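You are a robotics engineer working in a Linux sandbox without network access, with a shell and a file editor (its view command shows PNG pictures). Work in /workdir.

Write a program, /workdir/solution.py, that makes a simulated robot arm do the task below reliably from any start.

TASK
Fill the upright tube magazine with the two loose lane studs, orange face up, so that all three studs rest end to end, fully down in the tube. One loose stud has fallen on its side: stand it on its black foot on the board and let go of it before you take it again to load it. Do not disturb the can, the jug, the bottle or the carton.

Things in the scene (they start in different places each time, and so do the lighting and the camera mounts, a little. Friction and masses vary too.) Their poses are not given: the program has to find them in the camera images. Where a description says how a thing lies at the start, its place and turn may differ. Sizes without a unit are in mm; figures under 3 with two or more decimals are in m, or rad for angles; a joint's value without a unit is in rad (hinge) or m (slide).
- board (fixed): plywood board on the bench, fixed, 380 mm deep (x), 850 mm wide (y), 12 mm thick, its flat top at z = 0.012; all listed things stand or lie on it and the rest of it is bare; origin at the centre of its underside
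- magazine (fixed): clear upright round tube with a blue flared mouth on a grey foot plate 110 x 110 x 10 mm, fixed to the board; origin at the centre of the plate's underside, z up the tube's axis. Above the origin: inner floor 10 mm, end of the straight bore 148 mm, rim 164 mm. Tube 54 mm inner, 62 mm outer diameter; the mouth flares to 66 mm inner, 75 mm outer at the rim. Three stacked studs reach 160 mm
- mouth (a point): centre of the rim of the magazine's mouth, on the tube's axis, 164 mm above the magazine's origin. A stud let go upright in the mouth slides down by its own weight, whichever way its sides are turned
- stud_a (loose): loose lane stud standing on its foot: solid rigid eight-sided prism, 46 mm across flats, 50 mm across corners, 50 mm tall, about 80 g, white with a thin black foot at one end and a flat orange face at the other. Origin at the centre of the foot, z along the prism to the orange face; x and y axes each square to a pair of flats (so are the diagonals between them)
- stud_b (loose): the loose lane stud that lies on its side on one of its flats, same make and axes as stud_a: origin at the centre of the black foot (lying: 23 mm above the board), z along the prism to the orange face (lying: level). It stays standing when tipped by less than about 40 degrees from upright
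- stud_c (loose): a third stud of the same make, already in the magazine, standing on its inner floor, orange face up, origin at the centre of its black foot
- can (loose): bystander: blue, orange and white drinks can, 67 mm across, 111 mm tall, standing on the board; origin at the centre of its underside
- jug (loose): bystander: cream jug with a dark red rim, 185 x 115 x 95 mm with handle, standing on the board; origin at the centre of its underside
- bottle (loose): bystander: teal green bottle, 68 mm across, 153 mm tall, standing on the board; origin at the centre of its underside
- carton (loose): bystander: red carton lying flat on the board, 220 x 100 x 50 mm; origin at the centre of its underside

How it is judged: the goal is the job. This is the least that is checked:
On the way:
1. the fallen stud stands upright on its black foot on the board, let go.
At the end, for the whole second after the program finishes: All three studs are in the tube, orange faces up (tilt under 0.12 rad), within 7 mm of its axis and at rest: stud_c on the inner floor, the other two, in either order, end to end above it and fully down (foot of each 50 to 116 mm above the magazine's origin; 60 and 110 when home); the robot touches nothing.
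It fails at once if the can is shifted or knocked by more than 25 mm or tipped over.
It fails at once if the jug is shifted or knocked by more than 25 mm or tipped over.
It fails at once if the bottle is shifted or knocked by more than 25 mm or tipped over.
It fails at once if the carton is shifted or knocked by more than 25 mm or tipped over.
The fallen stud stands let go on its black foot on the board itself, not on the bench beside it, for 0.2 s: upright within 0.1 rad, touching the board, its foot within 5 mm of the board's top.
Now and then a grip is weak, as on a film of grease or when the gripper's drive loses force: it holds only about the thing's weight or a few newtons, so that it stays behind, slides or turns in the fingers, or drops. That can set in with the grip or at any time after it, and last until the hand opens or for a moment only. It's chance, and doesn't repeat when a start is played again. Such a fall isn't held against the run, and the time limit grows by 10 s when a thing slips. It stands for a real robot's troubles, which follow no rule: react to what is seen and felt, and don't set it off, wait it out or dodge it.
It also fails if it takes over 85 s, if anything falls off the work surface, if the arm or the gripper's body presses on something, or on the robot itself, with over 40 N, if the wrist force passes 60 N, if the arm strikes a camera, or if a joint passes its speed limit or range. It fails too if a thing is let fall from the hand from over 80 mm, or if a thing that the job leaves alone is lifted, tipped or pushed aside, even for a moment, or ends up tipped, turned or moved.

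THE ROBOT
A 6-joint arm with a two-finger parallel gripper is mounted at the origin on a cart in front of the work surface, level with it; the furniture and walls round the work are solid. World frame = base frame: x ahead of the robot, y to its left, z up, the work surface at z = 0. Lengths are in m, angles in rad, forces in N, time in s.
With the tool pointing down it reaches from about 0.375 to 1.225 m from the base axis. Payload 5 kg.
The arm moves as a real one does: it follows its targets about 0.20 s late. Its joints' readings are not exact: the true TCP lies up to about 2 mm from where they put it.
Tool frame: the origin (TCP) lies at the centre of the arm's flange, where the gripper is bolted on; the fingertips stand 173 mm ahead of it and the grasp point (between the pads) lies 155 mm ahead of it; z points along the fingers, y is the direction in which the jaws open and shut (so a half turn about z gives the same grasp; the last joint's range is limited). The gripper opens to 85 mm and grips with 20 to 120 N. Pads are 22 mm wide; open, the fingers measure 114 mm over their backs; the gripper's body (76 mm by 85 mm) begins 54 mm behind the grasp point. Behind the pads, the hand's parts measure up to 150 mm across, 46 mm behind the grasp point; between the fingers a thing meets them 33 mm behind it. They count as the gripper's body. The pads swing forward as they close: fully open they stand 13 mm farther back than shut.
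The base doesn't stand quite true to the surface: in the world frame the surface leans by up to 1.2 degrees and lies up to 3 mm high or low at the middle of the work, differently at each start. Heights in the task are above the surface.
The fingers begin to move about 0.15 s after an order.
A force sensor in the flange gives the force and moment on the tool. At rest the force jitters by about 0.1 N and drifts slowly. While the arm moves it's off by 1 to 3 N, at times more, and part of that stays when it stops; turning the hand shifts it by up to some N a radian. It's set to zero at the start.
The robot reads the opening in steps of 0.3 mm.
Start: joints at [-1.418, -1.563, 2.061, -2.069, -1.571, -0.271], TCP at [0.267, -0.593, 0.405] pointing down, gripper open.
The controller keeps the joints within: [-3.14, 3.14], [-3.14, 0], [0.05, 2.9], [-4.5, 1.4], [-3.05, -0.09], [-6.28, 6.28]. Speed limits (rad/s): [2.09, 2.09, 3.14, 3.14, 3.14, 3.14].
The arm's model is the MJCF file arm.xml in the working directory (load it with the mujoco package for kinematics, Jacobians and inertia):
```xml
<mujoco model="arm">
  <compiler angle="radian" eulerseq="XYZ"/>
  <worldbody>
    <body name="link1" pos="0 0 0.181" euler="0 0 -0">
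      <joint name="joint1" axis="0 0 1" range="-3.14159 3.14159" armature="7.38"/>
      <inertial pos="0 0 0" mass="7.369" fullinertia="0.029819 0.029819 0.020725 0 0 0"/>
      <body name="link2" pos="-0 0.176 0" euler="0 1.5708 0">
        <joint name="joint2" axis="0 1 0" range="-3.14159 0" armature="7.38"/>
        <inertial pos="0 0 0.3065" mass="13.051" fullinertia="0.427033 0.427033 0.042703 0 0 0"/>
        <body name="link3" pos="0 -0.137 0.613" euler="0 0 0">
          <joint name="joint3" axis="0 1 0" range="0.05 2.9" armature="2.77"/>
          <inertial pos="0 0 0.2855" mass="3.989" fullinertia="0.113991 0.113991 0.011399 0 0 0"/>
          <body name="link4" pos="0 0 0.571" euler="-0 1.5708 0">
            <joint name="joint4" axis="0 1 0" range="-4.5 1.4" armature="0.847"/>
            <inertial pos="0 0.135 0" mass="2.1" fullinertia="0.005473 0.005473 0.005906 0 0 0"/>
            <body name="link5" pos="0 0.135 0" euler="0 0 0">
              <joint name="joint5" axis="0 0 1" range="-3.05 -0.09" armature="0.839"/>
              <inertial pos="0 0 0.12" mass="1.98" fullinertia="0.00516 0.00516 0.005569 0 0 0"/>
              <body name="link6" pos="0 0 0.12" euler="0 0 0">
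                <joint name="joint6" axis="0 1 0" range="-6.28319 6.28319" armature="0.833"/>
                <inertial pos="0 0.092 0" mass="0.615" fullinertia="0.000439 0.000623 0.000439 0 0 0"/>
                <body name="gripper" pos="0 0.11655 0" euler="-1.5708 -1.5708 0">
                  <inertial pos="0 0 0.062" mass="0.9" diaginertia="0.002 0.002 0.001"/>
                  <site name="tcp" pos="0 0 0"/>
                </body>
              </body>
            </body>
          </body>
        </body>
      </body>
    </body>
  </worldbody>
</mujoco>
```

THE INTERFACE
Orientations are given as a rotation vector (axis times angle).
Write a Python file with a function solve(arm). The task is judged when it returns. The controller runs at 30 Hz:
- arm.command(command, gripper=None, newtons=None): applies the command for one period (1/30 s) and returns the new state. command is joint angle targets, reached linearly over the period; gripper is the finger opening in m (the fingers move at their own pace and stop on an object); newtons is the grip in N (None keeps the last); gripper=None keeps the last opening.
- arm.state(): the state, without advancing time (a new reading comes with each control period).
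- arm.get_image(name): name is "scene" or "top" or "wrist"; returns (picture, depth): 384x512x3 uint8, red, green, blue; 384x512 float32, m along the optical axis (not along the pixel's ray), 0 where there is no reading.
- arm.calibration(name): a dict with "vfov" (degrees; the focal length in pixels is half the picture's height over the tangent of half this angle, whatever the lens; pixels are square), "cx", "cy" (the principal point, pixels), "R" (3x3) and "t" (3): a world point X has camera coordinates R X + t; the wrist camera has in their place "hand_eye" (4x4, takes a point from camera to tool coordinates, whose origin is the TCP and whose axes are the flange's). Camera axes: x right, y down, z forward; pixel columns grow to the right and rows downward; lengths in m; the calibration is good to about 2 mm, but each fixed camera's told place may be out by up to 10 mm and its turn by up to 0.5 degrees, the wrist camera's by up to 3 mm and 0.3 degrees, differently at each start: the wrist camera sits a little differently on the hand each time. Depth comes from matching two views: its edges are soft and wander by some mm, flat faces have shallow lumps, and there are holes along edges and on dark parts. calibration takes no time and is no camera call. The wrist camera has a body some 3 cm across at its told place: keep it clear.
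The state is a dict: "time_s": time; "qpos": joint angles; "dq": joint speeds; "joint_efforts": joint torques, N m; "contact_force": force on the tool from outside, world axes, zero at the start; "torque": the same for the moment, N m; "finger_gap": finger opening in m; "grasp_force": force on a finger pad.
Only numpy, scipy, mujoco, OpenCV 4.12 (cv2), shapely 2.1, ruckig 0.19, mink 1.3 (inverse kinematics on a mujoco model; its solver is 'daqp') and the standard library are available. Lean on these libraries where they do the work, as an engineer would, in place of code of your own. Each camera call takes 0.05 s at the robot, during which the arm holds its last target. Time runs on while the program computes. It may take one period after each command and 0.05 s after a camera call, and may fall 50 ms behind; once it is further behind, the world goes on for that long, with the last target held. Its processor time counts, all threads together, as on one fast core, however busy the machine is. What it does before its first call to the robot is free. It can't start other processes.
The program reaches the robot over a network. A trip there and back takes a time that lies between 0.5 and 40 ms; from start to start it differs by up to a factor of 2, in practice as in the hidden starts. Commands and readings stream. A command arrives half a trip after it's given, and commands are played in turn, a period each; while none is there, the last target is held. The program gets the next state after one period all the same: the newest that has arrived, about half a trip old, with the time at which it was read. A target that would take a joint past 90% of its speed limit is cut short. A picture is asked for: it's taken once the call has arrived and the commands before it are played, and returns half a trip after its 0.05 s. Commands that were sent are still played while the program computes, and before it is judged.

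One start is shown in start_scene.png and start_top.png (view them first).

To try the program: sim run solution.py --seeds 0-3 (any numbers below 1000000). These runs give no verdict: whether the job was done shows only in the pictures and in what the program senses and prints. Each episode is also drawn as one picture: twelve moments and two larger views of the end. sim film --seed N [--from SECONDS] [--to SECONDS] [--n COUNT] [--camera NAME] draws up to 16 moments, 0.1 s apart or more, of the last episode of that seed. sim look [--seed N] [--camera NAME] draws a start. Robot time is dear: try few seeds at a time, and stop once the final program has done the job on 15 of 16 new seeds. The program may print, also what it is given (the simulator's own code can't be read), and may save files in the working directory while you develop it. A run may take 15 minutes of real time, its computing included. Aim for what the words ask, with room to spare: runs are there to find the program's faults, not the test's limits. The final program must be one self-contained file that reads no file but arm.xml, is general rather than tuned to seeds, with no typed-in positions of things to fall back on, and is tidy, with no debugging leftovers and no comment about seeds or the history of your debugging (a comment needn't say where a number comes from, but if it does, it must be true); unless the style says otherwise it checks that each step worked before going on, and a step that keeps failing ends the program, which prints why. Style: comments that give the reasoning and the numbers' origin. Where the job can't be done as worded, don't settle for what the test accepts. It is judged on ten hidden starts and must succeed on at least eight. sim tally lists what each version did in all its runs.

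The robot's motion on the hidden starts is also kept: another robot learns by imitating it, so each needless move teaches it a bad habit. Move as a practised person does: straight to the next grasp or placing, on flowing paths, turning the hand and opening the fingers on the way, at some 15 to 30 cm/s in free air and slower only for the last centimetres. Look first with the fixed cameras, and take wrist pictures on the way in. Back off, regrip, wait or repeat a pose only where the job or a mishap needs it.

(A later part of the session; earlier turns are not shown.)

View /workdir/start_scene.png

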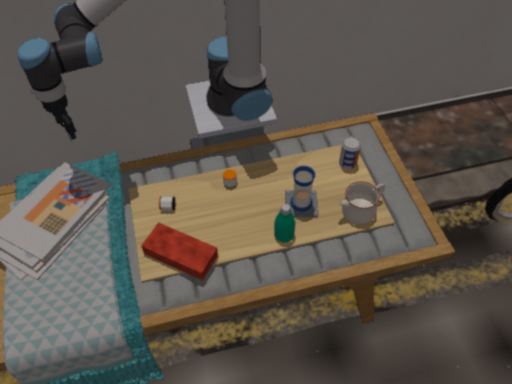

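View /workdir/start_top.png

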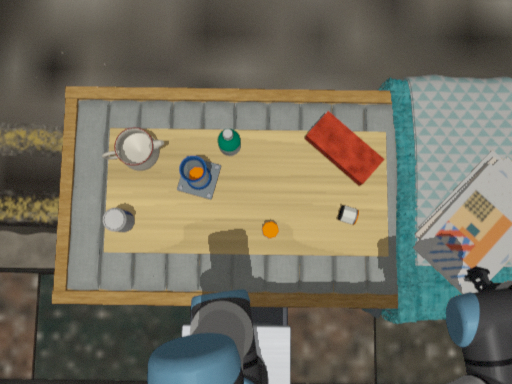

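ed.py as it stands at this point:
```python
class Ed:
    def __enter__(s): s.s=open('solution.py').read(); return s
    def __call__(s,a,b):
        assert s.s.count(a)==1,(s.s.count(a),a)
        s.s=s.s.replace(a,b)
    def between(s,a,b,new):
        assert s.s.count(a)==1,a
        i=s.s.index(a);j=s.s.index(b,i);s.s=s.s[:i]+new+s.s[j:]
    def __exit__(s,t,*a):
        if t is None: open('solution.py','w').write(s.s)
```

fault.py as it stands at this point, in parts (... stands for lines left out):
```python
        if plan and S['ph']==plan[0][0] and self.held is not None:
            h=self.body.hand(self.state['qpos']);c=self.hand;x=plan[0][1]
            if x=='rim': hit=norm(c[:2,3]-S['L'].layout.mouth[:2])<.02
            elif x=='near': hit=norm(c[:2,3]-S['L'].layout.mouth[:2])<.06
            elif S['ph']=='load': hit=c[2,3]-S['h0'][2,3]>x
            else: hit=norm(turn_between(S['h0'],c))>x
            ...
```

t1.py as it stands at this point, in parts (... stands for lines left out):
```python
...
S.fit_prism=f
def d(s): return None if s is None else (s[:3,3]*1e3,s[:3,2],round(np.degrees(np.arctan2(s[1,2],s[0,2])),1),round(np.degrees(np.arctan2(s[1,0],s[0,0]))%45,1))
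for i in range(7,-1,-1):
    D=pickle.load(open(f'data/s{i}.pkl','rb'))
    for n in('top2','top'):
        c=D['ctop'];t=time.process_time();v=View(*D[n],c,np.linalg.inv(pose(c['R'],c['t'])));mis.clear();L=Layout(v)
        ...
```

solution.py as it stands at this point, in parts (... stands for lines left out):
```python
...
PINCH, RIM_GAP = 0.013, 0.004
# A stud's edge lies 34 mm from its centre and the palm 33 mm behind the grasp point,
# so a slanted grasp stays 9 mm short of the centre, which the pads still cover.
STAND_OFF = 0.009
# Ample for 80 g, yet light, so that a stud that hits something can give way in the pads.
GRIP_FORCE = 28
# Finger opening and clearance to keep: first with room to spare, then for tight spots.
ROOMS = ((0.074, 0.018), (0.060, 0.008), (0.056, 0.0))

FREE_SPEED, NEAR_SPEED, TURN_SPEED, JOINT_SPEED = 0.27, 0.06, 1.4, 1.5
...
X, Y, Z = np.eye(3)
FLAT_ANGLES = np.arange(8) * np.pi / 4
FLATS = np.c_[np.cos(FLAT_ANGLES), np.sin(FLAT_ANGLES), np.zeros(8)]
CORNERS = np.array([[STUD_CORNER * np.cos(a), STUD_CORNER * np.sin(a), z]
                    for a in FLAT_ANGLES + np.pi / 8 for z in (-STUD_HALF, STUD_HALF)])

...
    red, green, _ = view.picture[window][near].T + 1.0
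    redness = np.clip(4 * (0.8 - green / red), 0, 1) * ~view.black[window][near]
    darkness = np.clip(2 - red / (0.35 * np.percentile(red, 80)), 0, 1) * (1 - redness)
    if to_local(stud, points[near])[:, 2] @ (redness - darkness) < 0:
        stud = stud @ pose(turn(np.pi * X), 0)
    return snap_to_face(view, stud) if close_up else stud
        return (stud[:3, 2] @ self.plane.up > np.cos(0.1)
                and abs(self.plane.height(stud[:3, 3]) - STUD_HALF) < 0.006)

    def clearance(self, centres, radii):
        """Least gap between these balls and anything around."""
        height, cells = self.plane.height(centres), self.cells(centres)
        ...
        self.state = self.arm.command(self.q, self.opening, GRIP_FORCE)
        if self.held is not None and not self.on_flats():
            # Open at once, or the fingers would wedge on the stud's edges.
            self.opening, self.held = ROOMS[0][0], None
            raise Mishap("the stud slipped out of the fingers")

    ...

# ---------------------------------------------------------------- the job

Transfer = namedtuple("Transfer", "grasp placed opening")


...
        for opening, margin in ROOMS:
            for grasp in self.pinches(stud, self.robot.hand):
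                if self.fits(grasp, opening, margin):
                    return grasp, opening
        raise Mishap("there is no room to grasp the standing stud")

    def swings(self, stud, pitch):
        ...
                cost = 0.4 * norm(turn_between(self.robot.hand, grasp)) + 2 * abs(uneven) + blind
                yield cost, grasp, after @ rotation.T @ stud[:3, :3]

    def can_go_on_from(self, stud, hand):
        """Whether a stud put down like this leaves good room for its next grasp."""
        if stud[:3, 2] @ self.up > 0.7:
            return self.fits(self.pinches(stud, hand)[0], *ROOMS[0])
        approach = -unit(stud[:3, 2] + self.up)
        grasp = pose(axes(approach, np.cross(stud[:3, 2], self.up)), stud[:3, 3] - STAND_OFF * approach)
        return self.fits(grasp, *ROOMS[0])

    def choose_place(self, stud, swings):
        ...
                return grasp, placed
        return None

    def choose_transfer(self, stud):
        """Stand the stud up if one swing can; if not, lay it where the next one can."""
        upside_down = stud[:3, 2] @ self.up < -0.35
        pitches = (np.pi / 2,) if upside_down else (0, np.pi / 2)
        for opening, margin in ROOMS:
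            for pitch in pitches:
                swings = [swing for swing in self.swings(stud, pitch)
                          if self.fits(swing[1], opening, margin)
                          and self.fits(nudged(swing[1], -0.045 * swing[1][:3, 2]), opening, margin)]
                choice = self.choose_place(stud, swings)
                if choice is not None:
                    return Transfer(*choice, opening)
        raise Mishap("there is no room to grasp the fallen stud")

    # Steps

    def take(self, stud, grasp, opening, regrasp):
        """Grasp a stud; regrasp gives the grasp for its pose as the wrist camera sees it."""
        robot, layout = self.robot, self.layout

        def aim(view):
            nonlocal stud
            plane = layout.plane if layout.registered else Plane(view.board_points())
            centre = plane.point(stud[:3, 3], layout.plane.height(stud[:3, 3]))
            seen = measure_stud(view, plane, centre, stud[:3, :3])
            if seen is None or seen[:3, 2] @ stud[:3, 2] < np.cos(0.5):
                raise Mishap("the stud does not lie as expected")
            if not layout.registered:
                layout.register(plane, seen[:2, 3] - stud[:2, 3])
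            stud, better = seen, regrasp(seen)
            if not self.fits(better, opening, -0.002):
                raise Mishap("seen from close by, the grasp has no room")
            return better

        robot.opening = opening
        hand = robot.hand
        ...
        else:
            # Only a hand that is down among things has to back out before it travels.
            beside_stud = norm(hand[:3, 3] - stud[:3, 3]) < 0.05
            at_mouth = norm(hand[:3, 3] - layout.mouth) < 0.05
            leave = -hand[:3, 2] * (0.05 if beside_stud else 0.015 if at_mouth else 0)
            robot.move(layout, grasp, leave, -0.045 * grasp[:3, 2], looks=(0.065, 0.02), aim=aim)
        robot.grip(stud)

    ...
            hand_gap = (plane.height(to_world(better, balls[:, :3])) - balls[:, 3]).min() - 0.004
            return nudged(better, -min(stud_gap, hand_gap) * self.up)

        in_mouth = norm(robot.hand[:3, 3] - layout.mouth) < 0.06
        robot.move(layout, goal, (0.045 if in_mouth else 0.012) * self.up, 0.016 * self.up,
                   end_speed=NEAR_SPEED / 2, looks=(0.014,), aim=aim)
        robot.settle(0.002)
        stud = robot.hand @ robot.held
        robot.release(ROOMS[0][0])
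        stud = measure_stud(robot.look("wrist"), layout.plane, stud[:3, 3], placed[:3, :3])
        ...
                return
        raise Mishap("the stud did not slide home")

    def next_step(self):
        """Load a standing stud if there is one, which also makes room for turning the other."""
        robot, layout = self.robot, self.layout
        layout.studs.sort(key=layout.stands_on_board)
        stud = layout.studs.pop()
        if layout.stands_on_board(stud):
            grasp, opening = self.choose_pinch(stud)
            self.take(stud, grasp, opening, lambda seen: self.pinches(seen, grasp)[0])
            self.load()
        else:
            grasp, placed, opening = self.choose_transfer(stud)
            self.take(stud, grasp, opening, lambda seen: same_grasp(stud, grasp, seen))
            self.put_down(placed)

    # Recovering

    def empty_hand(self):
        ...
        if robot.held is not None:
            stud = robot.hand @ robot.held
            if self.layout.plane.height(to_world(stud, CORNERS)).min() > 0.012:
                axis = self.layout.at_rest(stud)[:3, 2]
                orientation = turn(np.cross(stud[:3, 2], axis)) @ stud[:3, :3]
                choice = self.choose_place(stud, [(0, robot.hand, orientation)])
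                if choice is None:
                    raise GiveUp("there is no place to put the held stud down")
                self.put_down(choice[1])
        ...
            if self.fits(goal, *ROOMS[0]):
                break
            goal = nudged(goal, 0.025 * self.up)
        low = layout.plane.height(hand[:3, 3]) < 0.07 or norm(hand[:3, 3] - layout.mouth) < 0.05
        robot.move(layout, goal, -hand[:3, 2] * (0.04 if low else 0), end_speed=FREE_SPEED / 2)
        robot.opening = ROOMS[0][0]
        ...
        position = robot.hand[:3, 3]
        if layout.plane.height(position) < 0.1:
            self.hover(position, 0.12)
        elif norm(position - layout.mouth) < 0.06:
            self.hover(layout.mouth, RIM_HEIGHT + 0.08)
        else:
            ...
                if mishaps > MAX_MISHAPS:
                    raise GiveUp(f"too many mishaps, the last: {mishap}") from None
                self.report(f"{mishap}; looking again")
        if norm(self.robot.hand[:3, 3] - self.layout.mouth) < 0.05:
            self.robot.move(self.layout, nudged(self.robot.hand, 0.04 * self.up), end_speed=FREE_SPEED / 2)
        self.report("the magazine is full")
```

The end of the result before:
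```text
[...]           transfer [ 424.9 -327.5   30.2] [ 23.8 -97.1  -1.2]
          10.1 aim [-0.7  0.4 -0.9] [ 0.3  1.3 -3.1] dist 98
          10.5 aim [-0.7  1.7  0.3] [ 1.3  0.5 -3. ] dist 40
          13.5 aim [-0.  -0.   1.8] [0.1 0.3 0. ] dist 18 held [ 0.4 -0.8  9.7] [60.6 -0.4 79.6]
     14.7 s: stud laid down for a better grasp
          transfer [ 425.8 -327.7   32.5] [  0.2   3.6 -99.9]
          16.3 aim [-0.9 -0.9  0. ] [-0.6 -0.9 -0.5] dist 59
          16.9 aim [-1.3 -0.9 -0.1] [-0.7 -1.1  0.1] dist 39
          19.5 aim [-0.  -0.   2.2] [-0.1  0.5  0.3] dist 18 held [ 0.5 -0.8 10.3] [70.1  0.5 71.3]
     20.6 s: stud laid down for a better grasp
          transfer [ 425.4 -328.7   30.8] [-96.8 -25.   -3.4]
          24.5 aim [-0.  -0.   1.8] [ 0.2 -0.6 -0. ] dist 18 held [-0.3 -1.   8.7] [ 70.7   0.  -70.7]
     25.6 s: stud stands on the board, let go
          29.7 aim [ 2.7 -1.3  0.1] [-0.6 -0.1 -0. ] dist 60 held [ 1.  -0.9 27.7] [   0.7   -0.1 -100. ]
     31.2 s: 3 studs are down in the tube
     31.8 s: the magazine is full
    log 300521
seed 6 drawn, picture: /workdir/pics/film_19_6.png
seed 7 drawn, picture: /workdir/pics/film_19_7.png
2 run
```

```bash
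cd /workdir; python - <<'E'
s=open('fault.py').read()
s=s.replace("_PLAN={","_PLAN={8174:[('load',-.036),('load',-.05)],68866:[('load',-.043),('load',-.032)],3272:[('load',-.075),('load',-.04)],").replace("elif x=='near': hit=norm(c[:2,3]-S['L'].layout.mouth[:2])<.06","elif x<0: hit=norm(c[:2,3]-S['L'].layout.mouth[:2])<-x")
open('fault.py','w').write(s)
E
cat solution.py devtail.py fault.py > devf.py; sim run devf.py --seeds 0,2,4 | grep -v ' aim '
```

```text
seed 0: ran (19.79 s, 0.21 s of it while the program computed)
  peaks (forces smoothed over 0.04 s; joint_speed as a share of its limit): {'wrist_N': 8.02, 'joint_speed': 0.41}
  printed:
       FAULT ('load', -0.036) 5.4667
       FAULT ('load', -0.05) 5.5
      6.0 s: the stud slipped out of the fingers; looking again
          transfer [426.1  -5.   39.9] [-63.1 -77.6  -0.7]
     12.9 s: stud stands on the board, let go
     17.9 s: 3 studs are down in the tube
     18.5 s: the magazine is full
    log 8174
seed 2: ran (12.32 s, 0.65 s of it while the program computed)
  peaks (forces smoothed over 0.04 s; joint_speed as a share of its limit): {'wrist_N': 6.78, 'joint_speed': 0.35}
  printed:
       FAULT ('load', -0.043) 5.2583
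       FAULT ('load', -0.032) 5.2917
      5.8 s: the stud slipped out of the fingers; looking again
          transfer [590.7 104.2 186.8] [-17.   97.8  12.4]
      6.8 s: there is no room to grasp the fallen stud; looking again
          transfer [590.7 104.  186.8] [-17.   97.7  13. ]
      7.5 s: there is no room to grasp the fallen stud; looking again
          transfer [590.8 104.  186.8] [-17.7  97.6  12.7]
      8.2 s: there is no room to grasp the fallen stud; looking again
          transfer [590.7 104.1 186.8] [-17.3  97.7  12.2]
      8.9 s: there is no room to grasp the fallen stud; looking again
          transfer [590.8 103.9 186.8] [-17.8  97.6  12.4]
      9.6 s: there is no room to grasp the fallen stud; looking again
          transfer [590.8 103.9 186.8] [-17.7  97.6  12.7]
     10.2 s: there is no room to grasp the fallen stud; looking again
          transfer [590.6 104.  186.9] [-18.1  97.5  12.8]
    Stopped: too many mishaps, the last: there is no room to grasp the fallen stud
    log 68866
seed 4: ran (12.24 s, 0.72 s of it while the program computed)
  peaks (forces smoothed over 0.04 s; joint_speed as a share of its limit): {'wrist_N': 7.49, 'joint_speed': 0.27}
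  printed:
       FAULT ('load', -0.075) 5.1167
       FAULT ('load', -0.04) 5.25
      5.7 s: the stud slipped out of the fingers; looking again
          transfer [596.8  26.7  35.2] [61.7 78.7 -2.2]
      6.6 s: there is no room to grasp the fallen stud; looking again
          transfer [598.1  29.4  34.9] [60.9 79.3 -1.2]
      7.3 s: there is no room to grasp the fallen stud; looking again
          transfer [598.1  29.8  35. ] [59.5 80.4  0.4]
      8.0 s: there is no room to grasp the fallen stud; looking again
          transfer [596.4  27.3  34.9] [61.5 78.9 -1.3]
      8.7 s: there is no room to grasp the fallen stud; looking again
          transfer [596.7  27.7  34.9] [61.8 78.6 -0.9]
      9.4 s: there is no room to grasp the fallen stud; looking again
          transfer [598.4  29.8  34.9] [61.8 78.6 -1.4]
     10.1 s: there is no room to grasp the fallen stud; looking again
          transfer [597.4  28.5  34.9] [61.3 78.9 -1.9]
    Stopped: too many mishaps, the last: there is no room to grasp the fallen stud
    log 3272
seed 0 drawn, picture: /workdir/pics/film_22_0.png
seed 2 drawn, picture: /workdir/pics/film_22_2.png
seed 4 drawn, picture: /workdir/pics/film_22_4.png
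3 run
```

View /workdir/pics/film_22_2.png

View /workdir/pics/film_22_4.png

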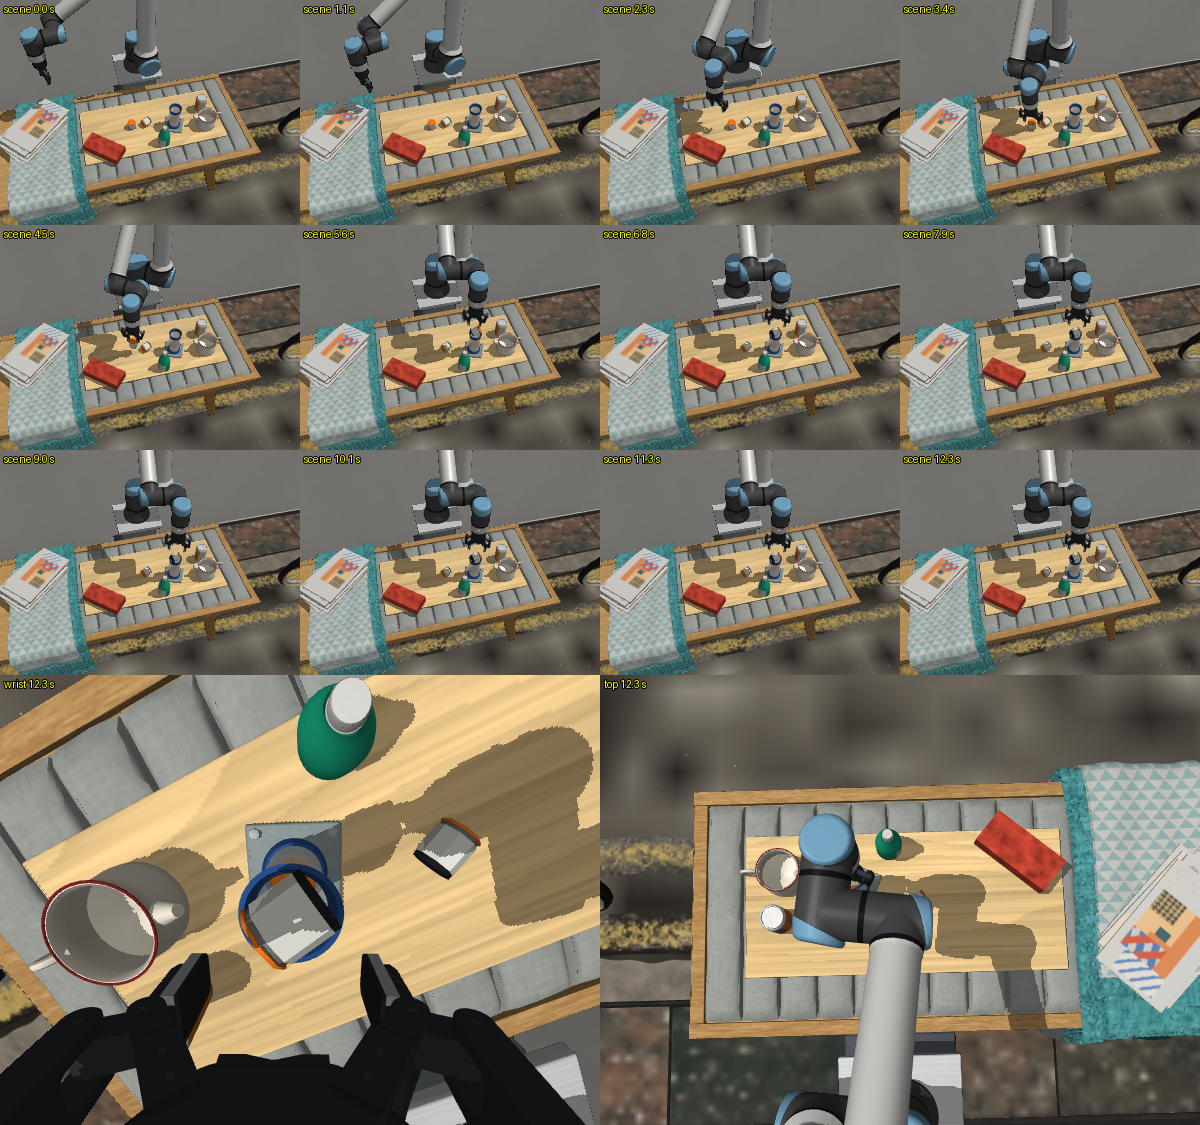

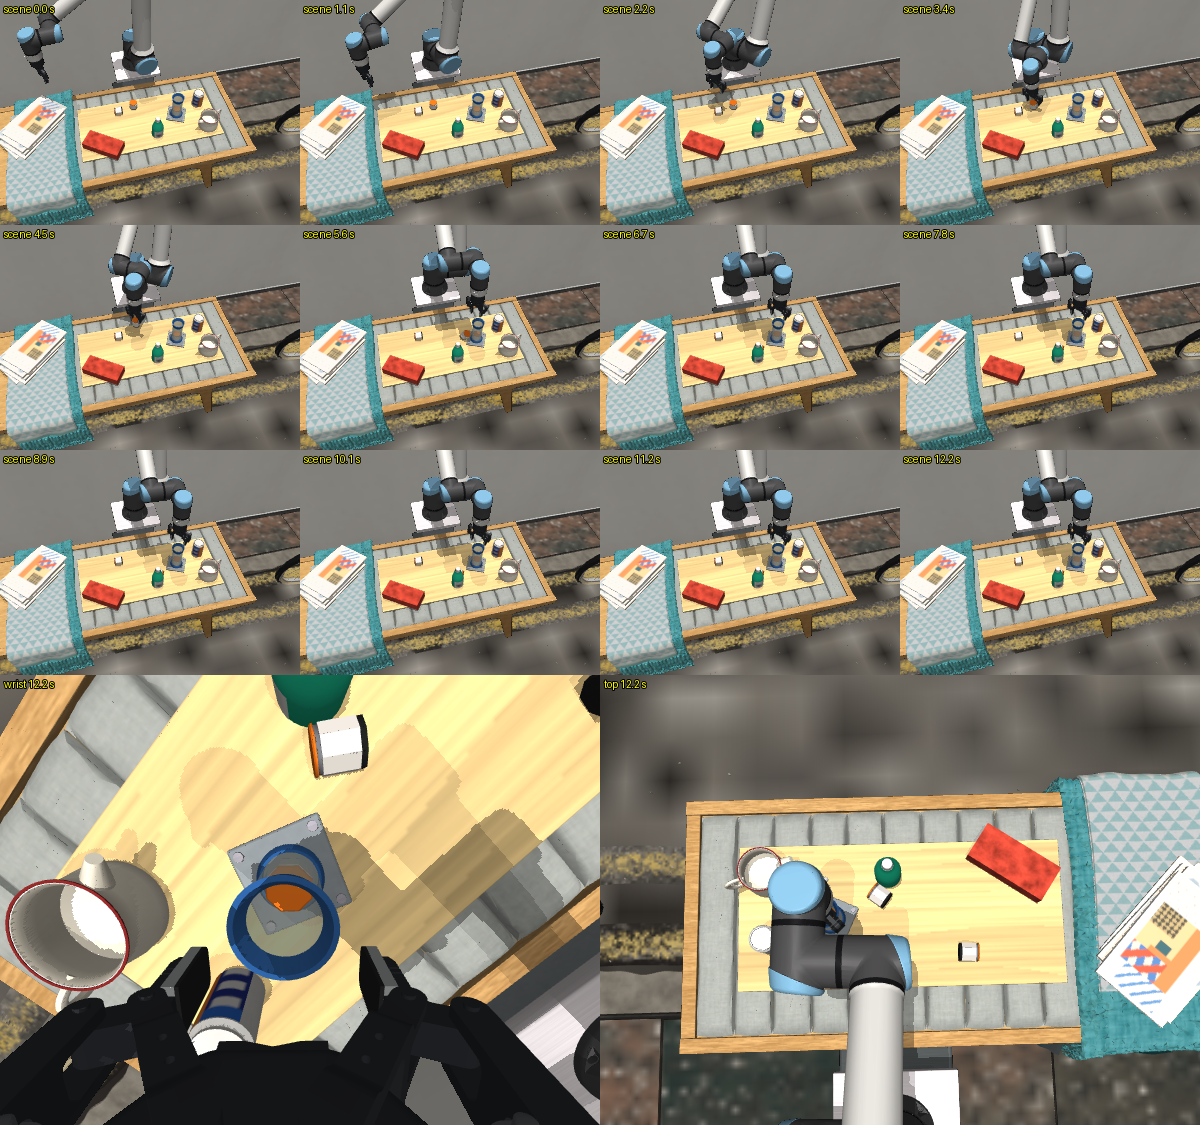

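```bash
cd /workdir; python - <<'E'
from ed import Ed
with Ed() as r:
    r("ROOMS = ((0.074, 0.018), (0.060, 0.008), (0.056, 0.0))","OPEN = 0.074\nROOMS = ((OPEN, 0.018), (0.064, 0.008), (0.060, 0.002))")
    r.s=r.s.replace("ROOMS[0][0]","OPEN")
    r("CORNERS = np.array([[","FACES = np.r_[FLATS, [Z, -Z]]\nCORNERS = np.array([[")
    r("    if to_local(stud, points[near])[:, 2] @ (redness - darkness) < 0:","    evidence = np.mean(to_local(stud, points[near])[:, 2] * (redness - darkness))\n    if evidence < (0 if orientation is None else -0.0005):")
    r('''    def can_go_on_from(''','''    def settled(self, stud):
        """The nearest orientation in which the stud rests on a face."""
        normal = max(FACES @ stud[:3, :3].T, key=lambda face: face @ self.up)
        return Rotation.align_vectors([self.up], [normal])[0].as_matrix() @ stud[:3, :3]

    def shifts(self, stud):
        """Like swings, but any grasp that will merely lift the stud out of a tight spot."""
        orientation = self.settled(stud)
        for jaw in FACES @ stud[:3, :3].T:
            if abs(jaw @ self.up) > 0.4:
                continue
            above = unit(self.up - jaw @ self.up * jaw)
            # A lying stud's flats reach only 9.5 mm above its centre, too low for shallow grasps.
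            low_flats = abs(jaw @ stud[:3, 2]) < 0.5 and abs(self.up @ stud[:3, 2]) < 0.5
            for lean in np.radians([0, 15, -15, 30, -30, 45, -45, 55, -55]):
                rotation = turn(lean * jaw) @ axes(-above, jaw)
                for stand_off in (STAND_OFF, 0.014 if low_flats else 0.022):
                    grasp = pose(rotation, stud[:3, 3] - stand_off * rotation[:, 2])
                    cost = 0.4 * norm(turn_between(self.robot.hand, grasp)) + abs(lean) + 50 * stand_off
                    yield cost, grasp, orientation

    def can_go_on_from(''')
    r('''            return self.fits(self.pinches(stud, hand)[0], *ROOMS[0])
''','''            return self.fits(self.pinches(stud, hand)[0], *ROOMS[0])
        if stud[:3, 2] @ self.up < -0.7:
            return any(self.fits(grasp, *ROOMS[0]) for _, grasp, _ in self.swings(stud, np.pi / 2))
''')
    r('''                    return grasp, opening
        raise Mishap("there is no room to grasp the standing stud")''','''                    return Choice(grasp, None, opening)
        return None''')
    r('Transfer = namedtuple("Transfer", "grasp placed opening")','# placed is the stud\'s next pose on the board, or None if it goes into the tube.\nChoice = namedtuple("Choice", "grasp placed opening")')
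    r.between("    def choose_transfer","    # Steps",'''    def choose_transfer(self, stud):
        """Stand the stud up if one swing can; if not, put it where the next one can."""
        upside_down = stud[:3, 2] @ self.up < -0.35
        kinds = list(self.swings(stud, np.pi / 2 if upside_down else 0)), list(self.shifts(stud))
        for opening, margin in ROOMS:
            for kind in kinds:
                clear = [(cost, grasp, orientation) for cost, grasp, orientation in kind
                         if self.fits(grasp, opening, margin)
                         and self.fits(nudged(grasp, -APPROACH * grasp[:3, 2]), opening, margin)]
                found = self.choose_place(stud, clear)
                if found is not None:
                    return Choice(*found, opening)
        return None

    def choose(self):
        """The next stud, taken off the list, and what to do with it.

        A stud caught in the mouth blocks all loading.  Otherwise a standing stud goes
        first, which makes room for turning the other.
        """
        layout = self.layout
        studs = layout.studs
        caught = [stud for stud in studs if layout.at_mouth(stud)]
        for stud in caught or sorted(studs, key=layout.stands_on_board, reverse=True):
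            layout.studs = [other for other in studs if other is not stud]
            choice = (layout.stands_on_board(stud) and self.choose_pinch(stud)) or self.choose_transfer(stud)
            if choice:
                return stud, choice
        raise Mishap("there is no room to grasp a loose stud")

''')
    r("-0.045 * grasp[:3, 2], looks","-APPROACH * grasp[:3, 2], looks")
    r("STAND_OFF = 0.009\n","STAND_OFF = 0.009\nAPPROACH = 0.045    # the straight way in to a grasp\n")
    r.between("    def next_step","    # Recovering",'''    def next_step(self):
        stud, (grasp, placed, opening) = self.choose()
        if placed is None:
            self.take(stud, grasp, opening, lambda seen: self.pinches(seen, grasp)[:2])
            self.load()
        else:
            self.take(stud, grasp, opening, lambda seen: [same_grasp(stud, grasp, seen)])
            self.put_down(placed)

''')
    r("regrasp gives the grasp for its pose","regrasp lists the grasps for its pose")
    r('''            stud, better = seen, regrasp(seen)
            if not self.fits(better, opening, -0.002):
                raise Mishap("seen from close by, the grasp has no room")
            return better
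''','''            clear = [better for better in regrasp(seen) if self.fits(better, opening, 0)]
            if not clear:
                raise Mishap("seen from close by, the grasp has no room")
            stud, grasp = seen, min(clear, key=lambda better: norm(turn_between(grasp, better)))
            return grasp
''')
    r("            nonlocal stud\n","            nonlocal stud, grasp\n")
    r('''    def clearance(self''','''    def at_mouth(self, thing):
        return norm(thing[:3, 3] - self.mouth) < 0.055

    def clearance(self''')
    r('''            at_mouth = norm(hand[:3, 3] - layout.mouth) < 0.05
''','')
    r("0.015 if at_mouth else 0","0.015 if layout.at_mouth(hand) else 0")
    r('''        in_mouth = norm(robot.hand[:3, 3] - layout.mouth) < 0.06
''','')
    r("(0.045 if in_mouth else 0.012)","(0.045 if layout.at_mouth(robot.hand) else 0.012)")
    r("or norm(hand[:3, 3] - layout.mouth) < 0.05","or layout.at_mouth(hand)")
    r("elif norm(position - layout.mouth) < 0.06:","elif layout.at_mouth(robot.hand):")
    r("if norm(self.robot.hand[:3, 3] - self.layout.mouth) < 0.05:","if self.layout.at_mouth(self.robot.hand):")
    r('''                axis = self.layout.at_rest(stud)[:3, 2]
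                orientation = turn(np.cross(stud[:3, 2], axis)) @ stud[:3, :3]
                choice = self.choose_place(stud, [(0, robot.hand, orientation)])
''','''                choice = self.choose_place(stud, [(0, robot.hand, self.settled(stud))])
''')
E
sed -i 's/Transfer(/Choice(/' fault.py
cat > off.py <<'E'
import pickle,sys,time,collections
from solution import *
np.set_printoptions(precision=2,suppress=True,linewidth=170)
class Fake:
    def __init__(s,i): s.D=pickle.load(open(f'data/s{i}.pkl','rb'));s.s=dict(s.D['state']);s.Q=[]
    def state(s): return s.s
    def calibration(s,n): return s.D['c'+n]
    def get_image(s,n): return s.D[n]
    def command(s,q,g,n):
        s.Q.append(q);s.s=dict(s.s,qpos=q,time_s=s.s['time_s']+DT,finger_gap=max(g,.045),grasp_force=n);return s.s
mv=Robot.move
Robot.move=lambda s,*a,looks=(),**k: mv(s,*a,**k)
def pd(s,placed):
    r=s.robot;r.move(s.layout,placed@np.linalg.inv(r.held),.012*s.up,.016*s.up);r.release(OPEN);s.layout.studs.append(placed);s.n+=1
def ld(s):
    r=s.robot;r.move(s.layout,s.loading_pose(),.015*s.up,.058*s.up);r.release(OPEN);s.loaded+=1
Loader.put_down=pd;Loader.load=ld
mode=sys.argv[1];C=collections.Counter()
for k in range(int(sys.argv[2]),int(sys.argv[3])):
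    g=np.random.default_rng(k);F=Fake(k%8);J=Loader(F);L=J.layout;J.n=0;L.studs=[];up=J.up
    for kind in ('up','lie') if mode=='nom' else (g.choice(['up','lie','lie','lie','down']),):
        while 1:
            xy=g.uniform([.40,-.35],[.62,.06]) if mode=='nom' else g.uniform([.36,-.35],[.72,.35])
            c=L.cells(xy);dm=norm(xy-L.mouth[:2])
            if L.gaps[c][0]>(.06 if mode=='nom' else .027) and dm>(.14 if mode=='nom' else .06) and all(norm(xy-s[:2,3])>.085 for s in L.studs):break
        a=g.uniform(-2.5,-.65) if mode=='nom' else g.uniform(-3.14,3.14);u=unit(np.cross(up,[np.sin(a),-np.cos(a),0]));h=.01*(dm<.07)
        L.studs.append(pose(axes(u,up),L.plane.point(xy,.023+h)) if kind=='lie' else pose(axes(up if kind=='up' else -up,u),L.plane.point(xy,.025+h)))
    if mode!='nom':
        J.loaded=2;r=J.robot;r.q=r.body.joints(pose(r.hand[:3,:3],L.mouth+[0,-.05,.08]),r.q)
    t=time.process_time();res='ok'
    try:
        while J.loaded<3 and J.n<5:J.next_step()
    except Mishap as e: res=str(e)
    C[res,J.n]+=1;v=np.abs(np.diff(F.Q,axis=0)).max()*30 if len(F.Q)>2 else 0
    if res!='ok' or J.n>(1 if mode=='nom' else 3) or v>1.7 or (mode=='nom' and F.s['time_s']>17.5): print(k,res,J.n,kind,xy,'a %.1f dm %.3f gap %.3f T %.1f cpu %.1f v %.1f'%(a,dm,L.gaps[c][0],F.s['time_s'],time.process_time()-t,v),J.robot.q)
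print(mode,C)
E
export OPENBLAS_NUM_THREADS=1; python off.py nom 0 150 > o1 & python off.py any 0 150 > o2 & wait; cat o1 o2
```

```text
3 ok 2 lie [ 0.53 -0.31] a -1.7 dm 0.477 gap 0.068 T 18.2 cpu 0.8 v 1.2 [-0.02 -1.7   2.29 -2.18 -1.57  1.68]
7 ok 2 lie [ 0.58 -0.02] a -1.6 dm 0.144 gap 0.064 T 16.8 cpu 0.6 v 1.3 [-0.11 -1.52  2.12 -2.18 -1.55  1.52]
14 ok 2 lie [ 0.52 -0.04] a -1.2 dm 0.218 gap 0.097 T 15.7 cpu 0.5 v 1.5 [ 0.01 -1.75  2.32 -2.13 -1.57  1.18]
30 ok 2 lie [ 0.53 -0.03] a -0.9 dm 0.212 gap 0.090 T 15.5 cpu 0.7 v 1.5 [ 0.01 -1.75  2.32 -2.13 -1.57  0.9 ]
33 ok 2 lie [ 0.52 -0.27] a -1.5 dm 0.442 gap 0.093 T 16.5 cpu 0.8 v 1.3 [-0.   -1.6   2.22 -2.17 -1.57  1.54]
37 ok 2 lie [ 0.55 -0.22] a -1.7 dm 0.299 gap 0.093 T 17.1 cpu 0.7 v 1.2 [-0.19 -1.69  2.3  -2.18 -1.55  1.48]
42 ok 2 lie [ 0.61 -0.04] a -1.0 dm 0.143 gap 0.070 T 17.1 cpu 0.5 v 1.5 [-0.13 -1.58  2.19 -2.18 -1.55  0.92]
53 ok 2 lie [ 0.57 -0.23] a -1.9 dm 0.312 gap 0.073 T 17.0 cpu 0.7 v 1.2 [-0.19 -1.69  2.3  -2.18 -1.55  1.75]
55 ok 2 lie [ 0.57 -0.06] a -0.7 dm 0.185 gap 0.087 T 15.7 cpu 0.7 v 1.5 [-0.11 -1.52  2.12 -2.18 -1.55  0.64]
71 ok 2 lie [ 0.54 -0.27] a -2.4 dm 0.388 gap 0.072 T 17.5 cpu 0.7 v 1.2 [-0.11 -1.52  2.12 -2.18 -1.55  2.3 ]
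74 ok 2 lie [ 0.52 -0.35] a -1.1 dm 0.461 gap 0.065 T 17.4 cpu 0.8 v 1.5 [-0.13 -1.58  2.19 -2.18 -1.55  0.99]
85 ok 2 lie [ 0.52 -0.29] a -1.5 dm 0.372 gap 0.074 T 15.9 cpu 0.7 v 1.4 [-0.19 -1.69  2.3  -2.18 -1.55  1.36]
91 ok 2 lie [ 0.6  -0.23] a -0.8 dm 0.406 gap 0.069 T 16.8 cpu 0.8 v 1.2 [-0.02 -1.7   2.29 -2.18 -1.57  1.7 ]
104 ok 1 lie [ 0.43 -0.2 ] a -1.1 dm 0.437 gap 0.194 T 18.4 cpu 0.5 v 1.5 [ 0.1  -1.65  2.24 -2.16 -1.56  1.2 ]
106 ok 2 lie [0.42 0.05] a -2.2 dm 0.193 gap 0.209 T 15.0 cpu 0.8 v 1.2 [-0.13 -1.58  2.19 -2.18 -1.55  1.66]
116 ok 2 lie [ 0.61 -0.14] a -1.4 dm 0.310 gap 0.088 T 16.0 cpu 0.7 v 1.3 [-0.02 -1.65  2.27 -2.17 -1.57  1.37]
127 ok 2 lie [ 0.6  -0.22] a -1.4 dm 0.331 gap 0.074 T 15.9 cpu 0.8 v 1.2 [-0.11 -1.52  2.12 -2.18 -1.55  1.74]
128 ok 2 lie [ 0.49 -0.32] a -1.4 dm 0.548 gap 0.076 T 18.0 cpu 0.8 v 1.5 [ 0.1  -1.65  2.24 -2.16 -1.56  1.51]
129 ok 2 lie [0.57 0.02] a -1.8 dm 0.151 gap 0.061 T 16.9 cpu 0.7 v 1.4 [-0.   -1.6   2.22 -2.17 -1.57  0.96]
134 ok 2 lie [ 0.57 -0.23] a -1.0 dm 0.413 gap 0.087 T 17.1 cpu 1.0 v 1.4 [ 0.01 -1.75  2.32 -2.13 -1.57  1.47]
139 ok 2 lie [0.42 0.04] a -2.3 dm 0.164 gap 0.191 T 16.6 cpu 0.8 v 1.2 [-0.02 -1.7   2.29 -2.18 -1.57  1.45]
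nom Counter({('ok', 1): 130, ('ok', 2): 20})
38 ok 5 lie [0.37 0.23] a -0.0 dm 0.124 gap 0.080 T 9.5 cpu 1.3 v 1.1 [-0.3  -1.71  2.65 -2.5  -1.58  1.29]
91 there is no room to grasp a loose stud 0 lie [0.47 0.23] a 2.5 dm 0.089 gap 0.041 T 0.0 cpu 0.1 v 0.0 [-0.11 -1.78  2.23 -2.02 -1.57  1.03]
121 there is no room to grasp a loose stud 0 lie [0.47 0.23] a 0.5 dm 0.108 gap 0.042 T 0.0 cpu 0.1 v 0.0 [-0.09 -1.7   2.18 -2.06 -1.57  1.06]
124 ok 5 down [0.63 0.11] a 2.8 dm 0.106 gap 0.062 T 12.7 cpu 2.1 v 1.3 [-0.33 -1.53  2.53 -2.56 -1.58 -2.38]
138 there is no room to grasp a loose stud 0 lie [0.64 0.04] a 2.8 dm 0.075 gap 0.030 T 0.0 cpu 0.1 v 0.0 [-0.2  -1.65  2.13 -2.05 -1.57  0.94]
any Counter({('ok', 2): 63, ('ok', 1): 47, ('ok', 0): 31, ('ok', 3): 4, ('there is no room to grasp a loose stud', 0): 3, ('ok', 5): 2})
```

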